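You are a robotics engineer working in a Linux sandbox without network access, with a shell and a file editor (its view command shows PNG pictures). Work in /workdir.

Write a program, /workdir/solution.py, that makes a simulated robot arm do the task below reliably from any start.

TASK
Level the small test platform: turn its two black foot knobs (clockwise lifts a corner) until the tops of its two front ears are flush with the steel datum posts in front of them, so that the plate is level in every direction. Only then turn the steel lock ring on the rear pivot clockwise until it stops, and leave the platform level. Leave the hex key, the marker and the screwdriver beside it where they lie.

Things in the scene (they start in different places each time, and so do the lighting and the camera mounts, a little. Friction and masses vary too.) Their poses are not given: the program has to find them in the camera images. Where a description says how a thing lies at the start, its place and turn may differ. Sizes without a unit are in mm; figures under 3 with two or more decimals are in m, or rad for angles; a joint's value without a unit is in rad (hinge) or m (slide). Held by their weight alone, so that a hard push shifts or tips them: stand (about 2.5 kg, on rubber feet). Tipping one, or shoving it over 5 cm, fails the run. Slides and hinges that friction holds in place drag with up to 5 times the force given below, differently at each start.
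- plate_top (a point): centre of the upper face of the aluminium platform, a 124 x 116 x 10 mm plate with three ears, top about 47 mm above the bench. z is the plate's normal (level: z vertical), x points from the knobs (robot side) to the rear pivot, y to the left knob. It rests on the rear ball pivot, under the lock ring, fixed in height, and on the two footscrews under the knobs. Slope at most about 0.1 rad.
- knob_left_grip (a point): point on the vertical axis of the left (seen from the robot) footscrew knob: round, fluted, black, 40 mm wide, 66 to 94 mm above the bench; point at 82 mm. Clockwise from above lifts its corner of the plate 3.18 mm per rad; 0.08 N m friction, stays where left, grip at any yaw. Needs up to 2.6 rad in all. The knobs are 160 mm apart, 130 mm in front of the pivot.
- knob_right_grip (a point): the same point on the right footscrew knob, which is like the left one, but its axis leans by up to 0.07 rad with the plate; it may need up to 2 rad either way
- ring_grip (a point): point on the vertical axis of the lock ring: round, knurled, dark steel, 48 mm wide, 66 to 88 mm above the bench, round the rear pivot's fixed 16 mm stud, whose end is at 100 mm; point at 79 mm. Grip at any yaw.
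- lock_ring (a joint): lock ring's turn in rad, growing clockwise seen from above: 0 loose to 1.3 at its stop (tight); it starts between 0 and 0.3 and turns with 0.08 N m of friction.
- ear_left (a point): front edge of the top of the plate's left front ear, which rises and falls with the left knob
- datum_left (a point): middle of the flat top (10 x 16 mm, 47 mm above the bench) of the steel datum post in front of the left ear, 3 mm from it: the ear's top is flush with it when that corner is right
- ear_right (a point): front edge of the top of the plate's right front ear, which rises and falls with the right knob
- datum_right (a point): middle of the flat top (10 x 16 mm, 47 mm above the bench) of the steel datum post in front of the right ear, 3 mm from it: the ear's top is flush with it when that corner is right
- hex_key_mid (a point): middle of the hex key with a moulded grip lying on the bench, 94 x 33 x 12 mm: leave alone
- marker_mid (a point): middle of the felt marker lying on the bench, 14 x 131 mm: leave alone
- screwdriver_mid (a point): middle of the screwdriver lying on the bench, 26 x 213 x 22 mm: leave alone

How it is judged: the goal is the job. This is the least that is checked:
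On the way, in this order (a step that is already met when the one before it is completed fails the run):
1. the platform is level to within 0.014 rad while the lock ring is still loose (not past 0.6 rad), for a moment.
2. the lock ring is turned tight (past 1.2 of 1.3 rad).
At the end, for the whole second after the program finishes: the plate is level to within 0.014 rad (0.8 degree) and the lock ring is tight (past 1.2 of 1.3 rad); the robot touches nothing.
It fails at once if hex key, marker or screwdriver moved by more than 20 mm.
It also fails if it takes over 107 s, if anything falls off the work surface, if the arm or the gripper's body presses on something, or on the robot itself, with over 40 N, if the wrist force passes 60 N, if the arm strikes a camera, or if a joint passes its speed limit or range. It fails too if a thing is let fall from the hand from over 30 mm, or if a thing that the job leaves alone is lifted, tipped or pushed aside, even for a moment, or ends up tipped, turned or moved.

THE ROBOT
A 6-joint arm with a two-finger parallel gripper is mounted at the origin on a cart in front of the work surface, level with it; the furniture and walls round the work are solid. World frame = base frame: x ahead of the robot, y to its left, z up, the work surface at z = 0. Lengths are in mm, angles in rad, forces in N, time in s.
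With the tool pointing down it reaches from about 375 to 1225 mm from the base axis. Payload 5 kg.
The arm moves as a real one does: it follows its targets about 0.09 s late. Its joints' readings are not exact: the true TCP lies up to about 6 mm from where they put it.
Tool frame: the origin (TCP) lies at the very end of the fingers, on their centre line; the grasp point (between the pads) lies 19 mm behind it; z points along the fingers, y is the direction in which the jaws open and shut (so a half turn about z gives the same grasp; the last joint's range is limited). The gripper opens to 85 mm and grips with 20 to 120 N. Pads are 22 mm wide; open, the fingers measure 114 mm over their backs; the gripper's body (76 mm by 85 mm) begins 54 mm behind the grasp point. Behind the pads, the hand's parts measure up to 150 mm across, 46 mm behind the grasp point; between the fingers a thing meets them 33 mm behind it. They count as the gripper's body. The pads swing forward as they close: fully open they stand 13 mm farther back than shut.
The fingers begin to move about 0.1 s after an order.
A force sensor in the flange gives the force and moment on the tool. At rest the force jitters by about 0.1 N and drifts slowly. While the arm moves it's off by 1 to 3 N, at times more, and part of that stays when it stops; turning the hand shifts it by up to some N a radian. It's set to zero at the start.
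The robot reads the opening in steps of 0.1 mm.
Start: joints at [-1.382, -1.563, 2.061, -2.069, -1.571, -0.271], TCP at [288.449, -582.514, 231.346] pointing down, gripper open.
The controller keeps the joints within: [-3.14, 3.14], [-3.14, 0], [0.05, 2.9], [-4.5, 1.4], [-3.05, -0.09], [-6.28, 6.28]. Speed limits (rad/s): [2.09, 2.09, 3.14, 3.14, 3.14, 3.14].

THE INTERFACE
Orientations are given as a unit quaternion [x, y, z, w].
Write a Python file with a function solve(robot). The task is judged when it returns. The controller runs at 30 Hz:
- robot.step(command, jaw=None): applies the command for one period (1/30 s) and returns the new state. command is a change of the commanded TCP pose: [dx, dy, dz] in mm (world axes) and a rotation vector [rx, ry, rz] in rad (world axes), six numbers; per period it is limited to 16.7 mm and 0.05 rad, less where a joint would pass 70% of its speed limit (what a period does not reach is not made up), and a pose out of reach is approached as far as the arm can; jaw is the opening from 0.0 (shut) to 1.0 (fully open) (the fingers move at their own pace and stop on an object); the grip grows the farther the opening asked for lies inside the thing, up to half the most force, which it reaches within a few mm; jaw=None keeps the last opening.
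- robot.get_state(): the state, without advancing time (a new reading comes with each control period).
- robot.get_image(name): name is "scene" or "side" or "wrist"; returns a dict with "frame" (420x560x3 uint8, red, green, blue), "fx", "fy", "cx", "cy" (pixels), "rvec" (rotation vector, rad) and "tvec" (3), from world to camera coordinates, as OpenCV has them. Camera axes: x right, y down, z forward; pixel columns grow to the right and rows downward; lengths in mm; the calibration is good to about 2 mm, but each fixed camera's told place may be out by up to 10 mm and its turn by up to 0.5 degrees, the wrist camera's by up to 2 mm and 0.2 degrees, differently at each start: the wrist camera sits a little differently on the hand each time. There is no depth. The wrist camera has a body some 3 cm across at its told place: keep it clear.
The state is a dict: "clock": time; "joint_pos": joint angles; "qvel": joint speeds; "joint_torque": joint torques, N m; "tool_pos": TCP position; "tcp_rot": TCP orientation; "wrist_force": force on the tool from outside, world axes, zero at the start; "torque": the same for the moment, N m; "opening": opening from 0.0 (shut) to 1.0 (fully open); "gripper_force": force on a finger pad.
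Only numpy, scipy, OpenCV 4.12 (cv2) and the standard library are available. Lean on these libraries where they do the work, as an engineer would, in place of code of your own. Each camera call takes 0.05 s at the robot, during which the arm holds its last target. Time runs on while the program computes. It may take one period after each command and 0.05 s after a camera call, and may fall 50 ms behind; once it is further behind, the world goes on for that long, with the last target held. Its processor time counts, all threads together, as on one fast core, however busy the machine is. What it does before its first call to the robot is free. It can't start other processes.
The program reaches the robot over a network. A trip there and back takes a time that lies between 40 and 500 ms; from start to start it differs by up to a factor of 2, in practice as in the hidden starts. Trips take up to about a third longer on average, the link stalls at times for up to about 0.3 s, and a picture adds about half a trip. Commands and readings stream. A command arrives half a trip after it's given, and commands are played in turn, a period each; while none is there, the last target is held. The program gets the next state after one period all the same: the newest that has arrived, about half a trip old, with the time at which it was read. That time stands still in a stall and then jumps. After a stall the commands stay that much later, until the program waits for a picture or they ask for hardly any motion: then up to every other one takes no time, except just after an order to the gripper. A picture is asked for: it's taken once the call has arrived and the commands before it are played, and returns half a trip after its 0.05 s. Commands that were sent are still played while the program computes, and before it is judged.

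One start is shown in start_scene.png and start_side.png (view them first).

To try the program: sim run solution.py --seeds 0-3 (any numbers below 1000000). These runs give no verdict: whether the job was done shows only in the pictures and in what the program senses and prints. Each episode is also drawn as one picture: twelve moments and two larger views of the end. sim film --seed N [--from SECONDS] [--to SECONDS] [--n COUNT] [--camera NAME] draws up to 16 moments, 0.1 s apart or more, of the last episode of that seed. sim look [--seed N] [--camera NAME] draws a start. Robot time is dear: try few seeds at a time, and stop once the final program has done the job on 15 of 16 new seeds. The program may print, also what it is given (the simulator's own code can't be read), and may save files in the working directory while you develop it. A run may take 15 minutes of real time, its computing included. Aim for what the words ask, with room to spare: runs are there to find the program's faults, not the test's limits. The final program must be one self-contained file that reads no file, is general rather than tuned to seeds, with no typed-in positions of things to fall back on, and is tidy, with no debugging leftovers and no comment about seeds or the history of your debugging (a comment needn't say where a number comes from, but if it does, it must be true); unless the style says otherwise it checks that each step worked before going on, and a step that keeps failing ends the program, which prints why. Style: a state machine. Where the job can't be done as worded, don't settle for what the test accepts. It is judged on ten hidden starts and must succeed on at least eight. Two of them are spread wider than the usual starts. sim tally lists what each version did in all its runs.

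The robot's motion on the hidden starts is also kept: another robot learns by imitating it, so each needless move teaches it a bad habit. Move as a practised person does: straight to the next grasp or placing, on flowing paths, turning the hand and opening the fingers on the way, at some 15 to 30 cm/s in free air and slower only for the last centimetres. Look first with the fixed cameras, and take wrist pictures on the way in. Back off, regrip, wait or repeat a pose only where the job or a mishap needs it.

View /workdir/start_scene.png

View /workdir/start_side.png

```bash
cd /workdir; ls -la; sim --help; sim run --help; sim look --help; sim film --help; nproc; python3 -c "import cv2,scipy,numpy;print(cv2.__version__,scipy.__version__,numpy.__version__)"; python3 -c "import matplotlib"
```

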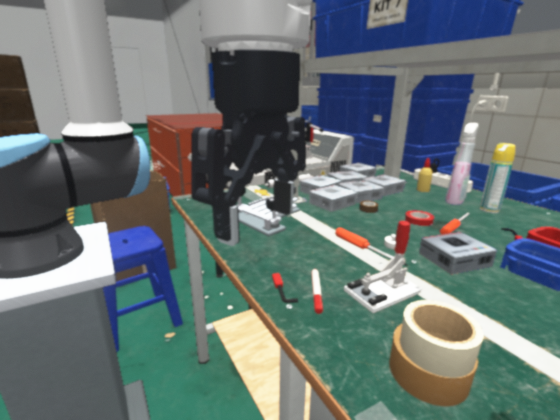

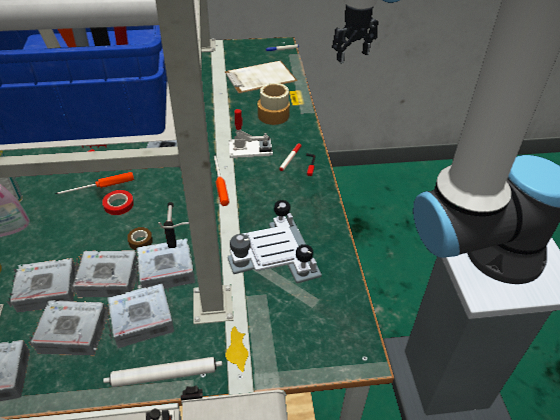

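```text
total 680
drwxr-xr-x  3 agent agent   4096 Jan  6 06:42 .
drwxr-xr-x 23 root  root    4096 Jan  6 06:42 ..
drwxr-xr-x  2 agent agent   4096 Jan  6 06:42 pics
-rw-r--r--  1 agent agent 308417 Jan  1  1970 start_scene.png
-rw-r--r--  1 agent agent 371737 Jan  1  1970 start_side.png
usage: sim [-h] {run,look,film,tally} ...

positional arguments:
  {run,look,film,tally}

options:
  -h, --help            show this help message and exit
usage: sim run [-h] [--seeds SEEDS] [--film] program

positional arguments:
  program

options:
  -h, --help     show this help message and exit
  --seeds SEEDS
  --film
usage: sim look [-h] [--seed SEED] [--camera CAMERA]

options:
  -h, --help       show this help message and exit
  --seed SEED
  --camera CAMERA
usage: sim film [-h] [--seed SEED] [--from START] [--to STOP] [--n N]
                [--camera CAMERA]

options:
  -h, --help       show this help message and exit
  --seed SEED
  --from START
  --to STOP
  --n N
  --camera CAMERA
4
4.12.0 1.16.1 2.3.5
Traceback (most recent call last):
  File "<string>", line 1, in <module>
    import matplotlib
ModuleNotFoundError: No module named 'matplotlib'
```

```bash
cd /workdir; for s in 0 1 2 3; do sim look --seed $s; done; sim look --seed 0 --camera wrist; ls -la pics; sim tally
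```

```text
picture: /workdir/pics/look_1.png
picture: /workdir/pics/look_2.png
picture: /workdir/pics/look_3.png
picture: /workdir/pics/look_4.png
picture: /workdir/pics/look_5.png
total 1552
drwxr-xr-x 2 agent agent   4096 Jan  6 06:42 .
drwxr-xr-x 3 agent agent   4096 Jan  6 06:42 ..
-rw-r--r-- 1 agent agent 300176 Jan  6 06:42 look_1.png
-rw-r--r-- 1 agent agent 308615 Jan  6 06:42 look_2.png
-rw-r--r-- 1 agent agent 309408 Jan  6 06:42 look_3.png
-rw-r--r-- 1 agent agent 309754 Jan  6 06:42 look_4.png
-rw-r--r-- 1 agent agent 341525 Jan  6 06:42 look_5.png
no runs yet
```

```bash
cd /workdir; for s in 0 1 2 3 4 5; do sim look --seed $s --camera side; done; python3 -c "
import cv2,numpy as np
I=[cv2.imread(f'pics/look_{i}.png') for i in range(1,12)]
print([i.shape for i in I])
cv2.imwrite('a.png',np.vstack([np.hstack(I[0:3]),np.hstack(I[3:5]+I[0:1])]))
cv2.imwrite('b.png',np.vstack([np.hstack(I[5:8]),np.hstack(I[8:11])]))
"
```

View /workdir/a.png

View /workdir/b.png

```text
picture: /workdir/pics/look_6.png
picture: /workdir/pics/look_7.png
picture: /workdir/pics/look_8.png
picture: /workdir/pics/look_9.png
picture: /workdir/pics/look_10.png
picture: /workdir/pics/look_11.png
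[(420, 560, 3), (420, 560, 3), (420, 560, 3), (420, 560, 3), (420, 560, 3), (420, 560, 3), (420, 560, 3), (420, 560, 3), (420, 560, 3), (420, 560, 3), (420, 560, 3)]
```

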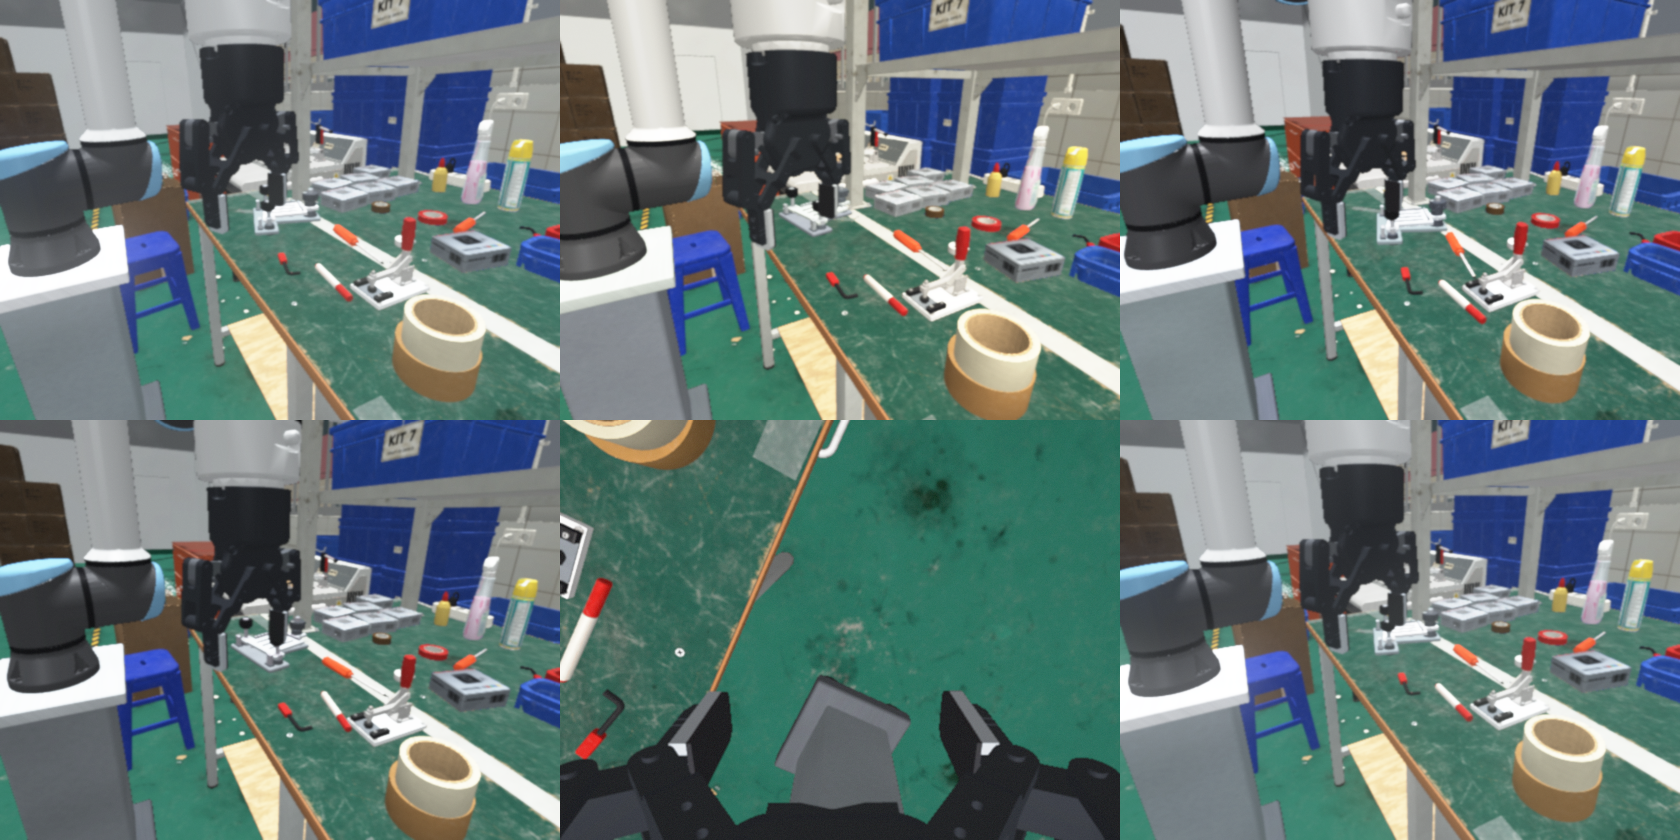

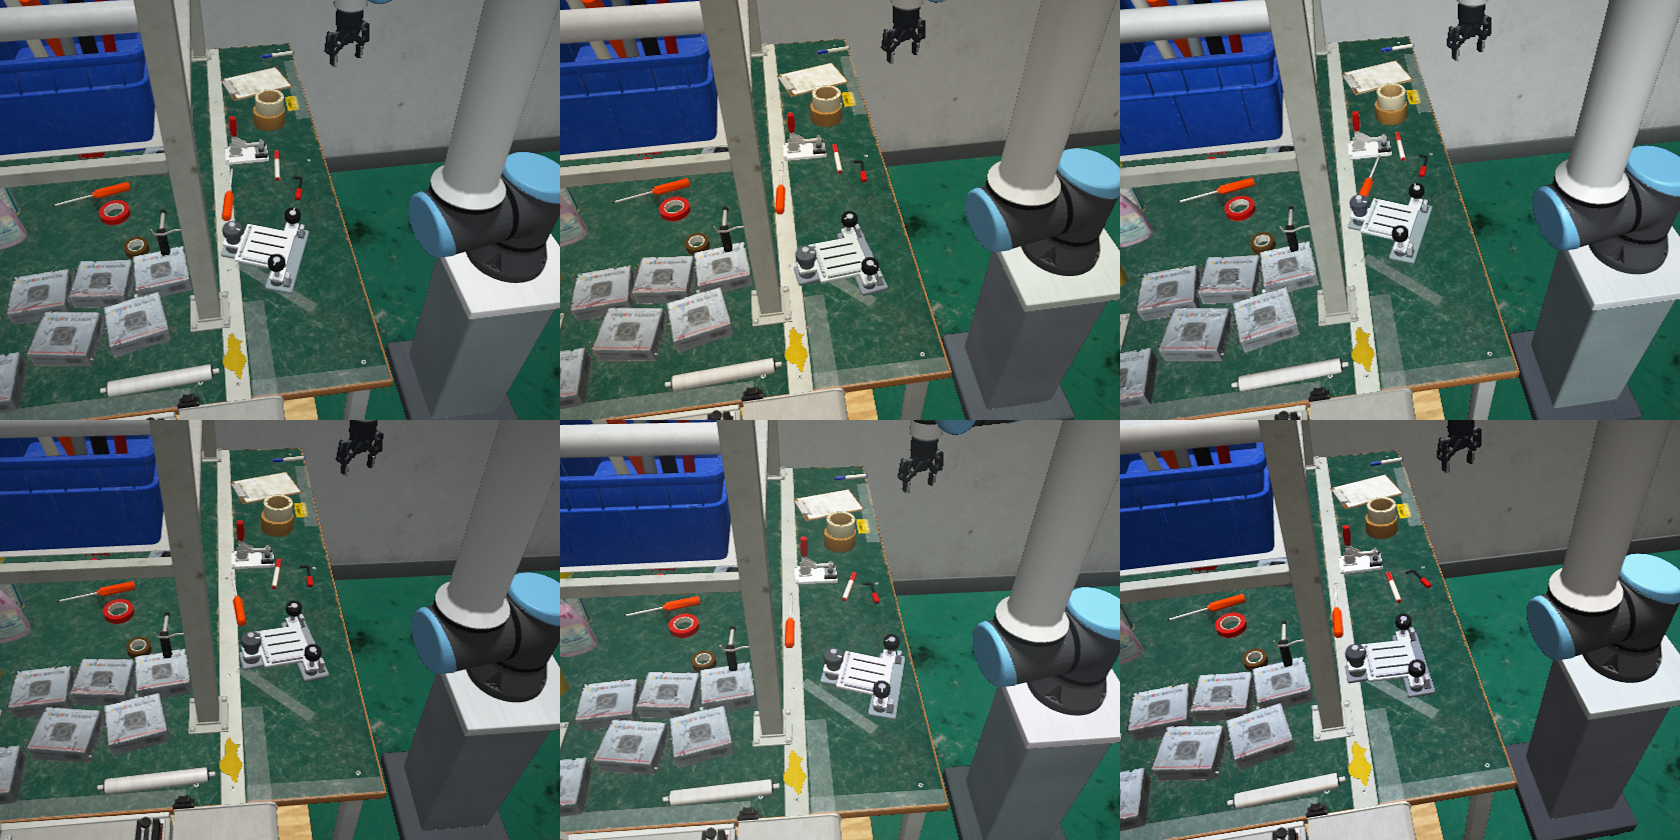

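```bash
cd /workdir; mkdir -p d; cat > p0.py <<'E'
import numpy as np, pickle, cv2, time, os
from scipy.spatial.transform import Rotation as R
def solve(robot):
    s=robot.get_state(); print(s)
    out={'s':s}
    for n in ('side','scene','wrist'):
        im=robot.get_image(n); out[n]=im
        Rm=R.from_rotvec(np.ravel(im['rvec'])).as_matrix(); c=-Rm.T@np.ravel(im['tvec'])
        print(n,{k:v for k,v in im.items() if k!='frame'},c,Rm, robot.get_state()['clock'])
    Rt=R.from_quat(s['tcp_rot']).as_matrix()
    print(Rt, Rt.T@(c-s['tool_pos']), Rt.T@Rm.T)
    k=len([f for f in os.listdir('d') if f.startswith('s')])
    pickle.dump(out,open(f'd/s{k}.pkl','wb'))
E
sim run p0.py --seeds 0-1; ls d
```

```text
seed 0: ran (2.02 s)
  peaks (forces smoothed over 0.04 s; joint_speed as a share of its limit): {'wrist_N': 0.03, 'joint_speed': 0.0}
  printed:
    {'clock': 0.0, 'joint_pos': array([-1.38200115, -1.56330042,  2.06120204, -2.06879956, -1.57079924,
           -0.27100289]), 'qvel': array([ 8.91644453e-04, -4.55266032e-04, -1.71655207e-03, -5.89355845e-04,
           -1.42220450e-03, -3.29668001e-05]), 'joint_torque': array([ 6.17979161e-03, -4.22887376e+01, -4.13522168e+01, -4.11007031e+00,
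            5.91583357e-03,  1.96778070e-03]), 'tool_pos': array([ 288.44812509, -582.5133457 ,  231.34508775]), 'tcp_rot': array([ 8.49637321e-01, -5.27367443e-01,  3.33474143e-05,  3.83563359e-05]), 'wrist_force': array([0., 0., 0.]), 'torque': array([-8.94156686e-05, -1.25810702e-03,  7.61042023e-04]), 'gripper_force': 0.0, 'opening': 1.0000936768149882}
    side {'fx': 528.7534034794353, 'fy': 528.7534034794353, 'cx': 281.0987033829643, 'cy': 206.68792908893977, 'rvec': array([ 0.18807486,  2.83933855, -1.21897344]), 'tvec': array([ 551.41274959,  108.59156075, 1320.24611679])} [655.36720061 803.94159899 991.49871112] [[-0.991567    0.1294694  -0.00570661]
     [ 0.09330858  0.68267799 -0.72473738]
     [-0.08993554 -0.71915814 -0.68900157]] 0.1833
    scene {'fx': 321.7048755017939, 'fy': 321.7048755017939, 'cx': 276.73088893942787, 'cy': 208.4580190705657, 'rvec': array([ 1.85718934, -0.46288722,  0.28344846]), 'tvec': array([-541.51767033,  130.71816435,  799.70633033])} [ 175.27466323 -885.62678882  367.15504066] [[ 0.89328501 -0.44828736 -0.03286855]
     [-0.1745044  -0.27848047 -0.94445584]
     [ 0.41423437  0.84940395 -0.32699054]] 0.4083
    wrist {'fx': 355.56809350408287, 'fy': 355.56809350408287, 'cx': 280.1213102112715, 'cy': 206.10243138359073, 'rvec': array([-0.69318878,  2.96330151,  0.43980119]), 'tvec': array([ -3.28152043, 584.39410944, 568.78301975])} [ 318.2885922  -650.71506108  374.57128619] [[-8.96250070e-01 -4.43549063e-01 -2.03865967e-04]
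     [-4.24489048e-01  8.57603296e-01  2.90388765e-01]
     [-1.28626828e-01  2.60347490e-01 -9.56908733e-01]] 0.6583
    [[ 4.43767158e-01 -8.96142125e-01  1.62106500e-05]
     [-8.96142120e-01 -4.43767158e-01 -1.00350630e-04]
     [ 9.71221811e-05  3.00052677e-05 -9.99999995e-01]] [  74.37455957    3.52867929 -143.21886988] [[-2.43368411e-04 -9.56880531e-01 -2.90481651e-01]
     [ 9.99999943e-01 -1.64946054e-04 -2.94458285e-04]
     [ 2.33847598e-04 -2.90481706e-01  9.56880517e-01]]
seed 1: ran (2.13 s)
  peaks (forces smoothed over 0.04 s; joint_speed as a share of its limit): {'wrist_N': 0.03, 'joint_speed': 0.0}
  printed:
    {'clock': 0.0, 'joint_pos': array([-1.38199975, -1.56329914,  2.0612001 , -2.06880095, -1.57079884,
           -0.2709992 ]), 'qvel': array([-3.15968856e-04,  3.96017130e-04, -1.45898897e-03,  6.47622114e-05,
            1.93820638e-03,  1.49076387e-03]), 'joint_torque': array([ 7.28278803e-03, -4.22954074e+01, -4.13496993e+01, -4.10931495e+00,
            1.15364579e-02,  4.66982027e-03]), 'tool_pos': array([ 288.44934397, -582.51445656,  231.34566369]), 'tcp_rot': array([ 8.49636716e-01, -5.27368418e-01,  3.41893981e-05,  3.89792714e-05]), 'wrist_force': array([0., 0., 0.]), 'torque': array([0.01458218, 0.00972089, 0.00549472]), 'gripper_force': 0.0, 'opening': 1.0000936768149882}
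    side {'fx': 528.7534034794353, 'fy': 528.7534034794353, 'cx': 281.0987033829643, 'cy': 206.68792908893977, 'rvec': array([ 0.21203426,  2.83637748, -1.20312691]), 'tvec': array([ 551.67835451,  103.15443705, 1349.93193493])} [ 673.06109786  808.51740051 1015.18197644] [[-0.9891585   0.1467822  -0.00452156]
     [ 0.10526767  0.6872532  -0.71875013]
     [-0.10239227 -0.71143378 -0.69525377]] 0.2
    scene {'fx': 321.7048755017939, 'fy': 321.7048755017939, 'cx': 276.73088893942787, 'cy': 208.4580190705657, 'rvec': array([ 1.86841485, -0.45058058,  0.31543038]), 'tvec': array([-564.51957883,  119.43835318,  767.07478128])} [ 193.17622699 -866.07356215  365.9933407 ] [[ 0.89090364 -0.4541851  -0.00256709]
     [-0.15301677 -0.29481783 -0.9432223 ]
     [ 0.4276407   0.84071299 -0.33215222]] 0.475
    wrist {'fx': 355.56809350408287, 'fy': 355.56809350408287, 'cx': 280.1213102112715, 'cy': 206.10243138359073, 'rvec': array([-0.69318911,  2.96330141,  0.43980135]), 'tvec': array([ -3.28289727, 584.39432074, 568.78154049])} [ 318.28739592 -650.71544282  374.56973502] [[-8.96249974e-01 -4.43549256e-01 -2.03922561e-04]
     [-4.24489235e-01  8.57603171e-01  2.90388862e-01]
     [-1.28626879e-01  2.60347573e-01 -9.56908704e-01]] 0.7583
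    [[ 4.43765100e-01 -8.96143145e-01  1.69842625e-05]
     [-8.96143139e-01 -4.43765099e-01 -1.02297258e-04]
     [ 9.92100093e-05  3.01756226e-05 -9.99999995e-01]] [  74.37314131    3.53037361 -143.21658701] [[-2.40856515e-04 -9.56879896e-01 -2.90483747e-01]
     [ 9.99999944e-01 -1.62475977e-04 -2.93945896e-04]
     [ 2.34074288e-04 -2.90483801e-01  9.56879881e-01]]
2 run
s0.pkl
s1.pkl
```

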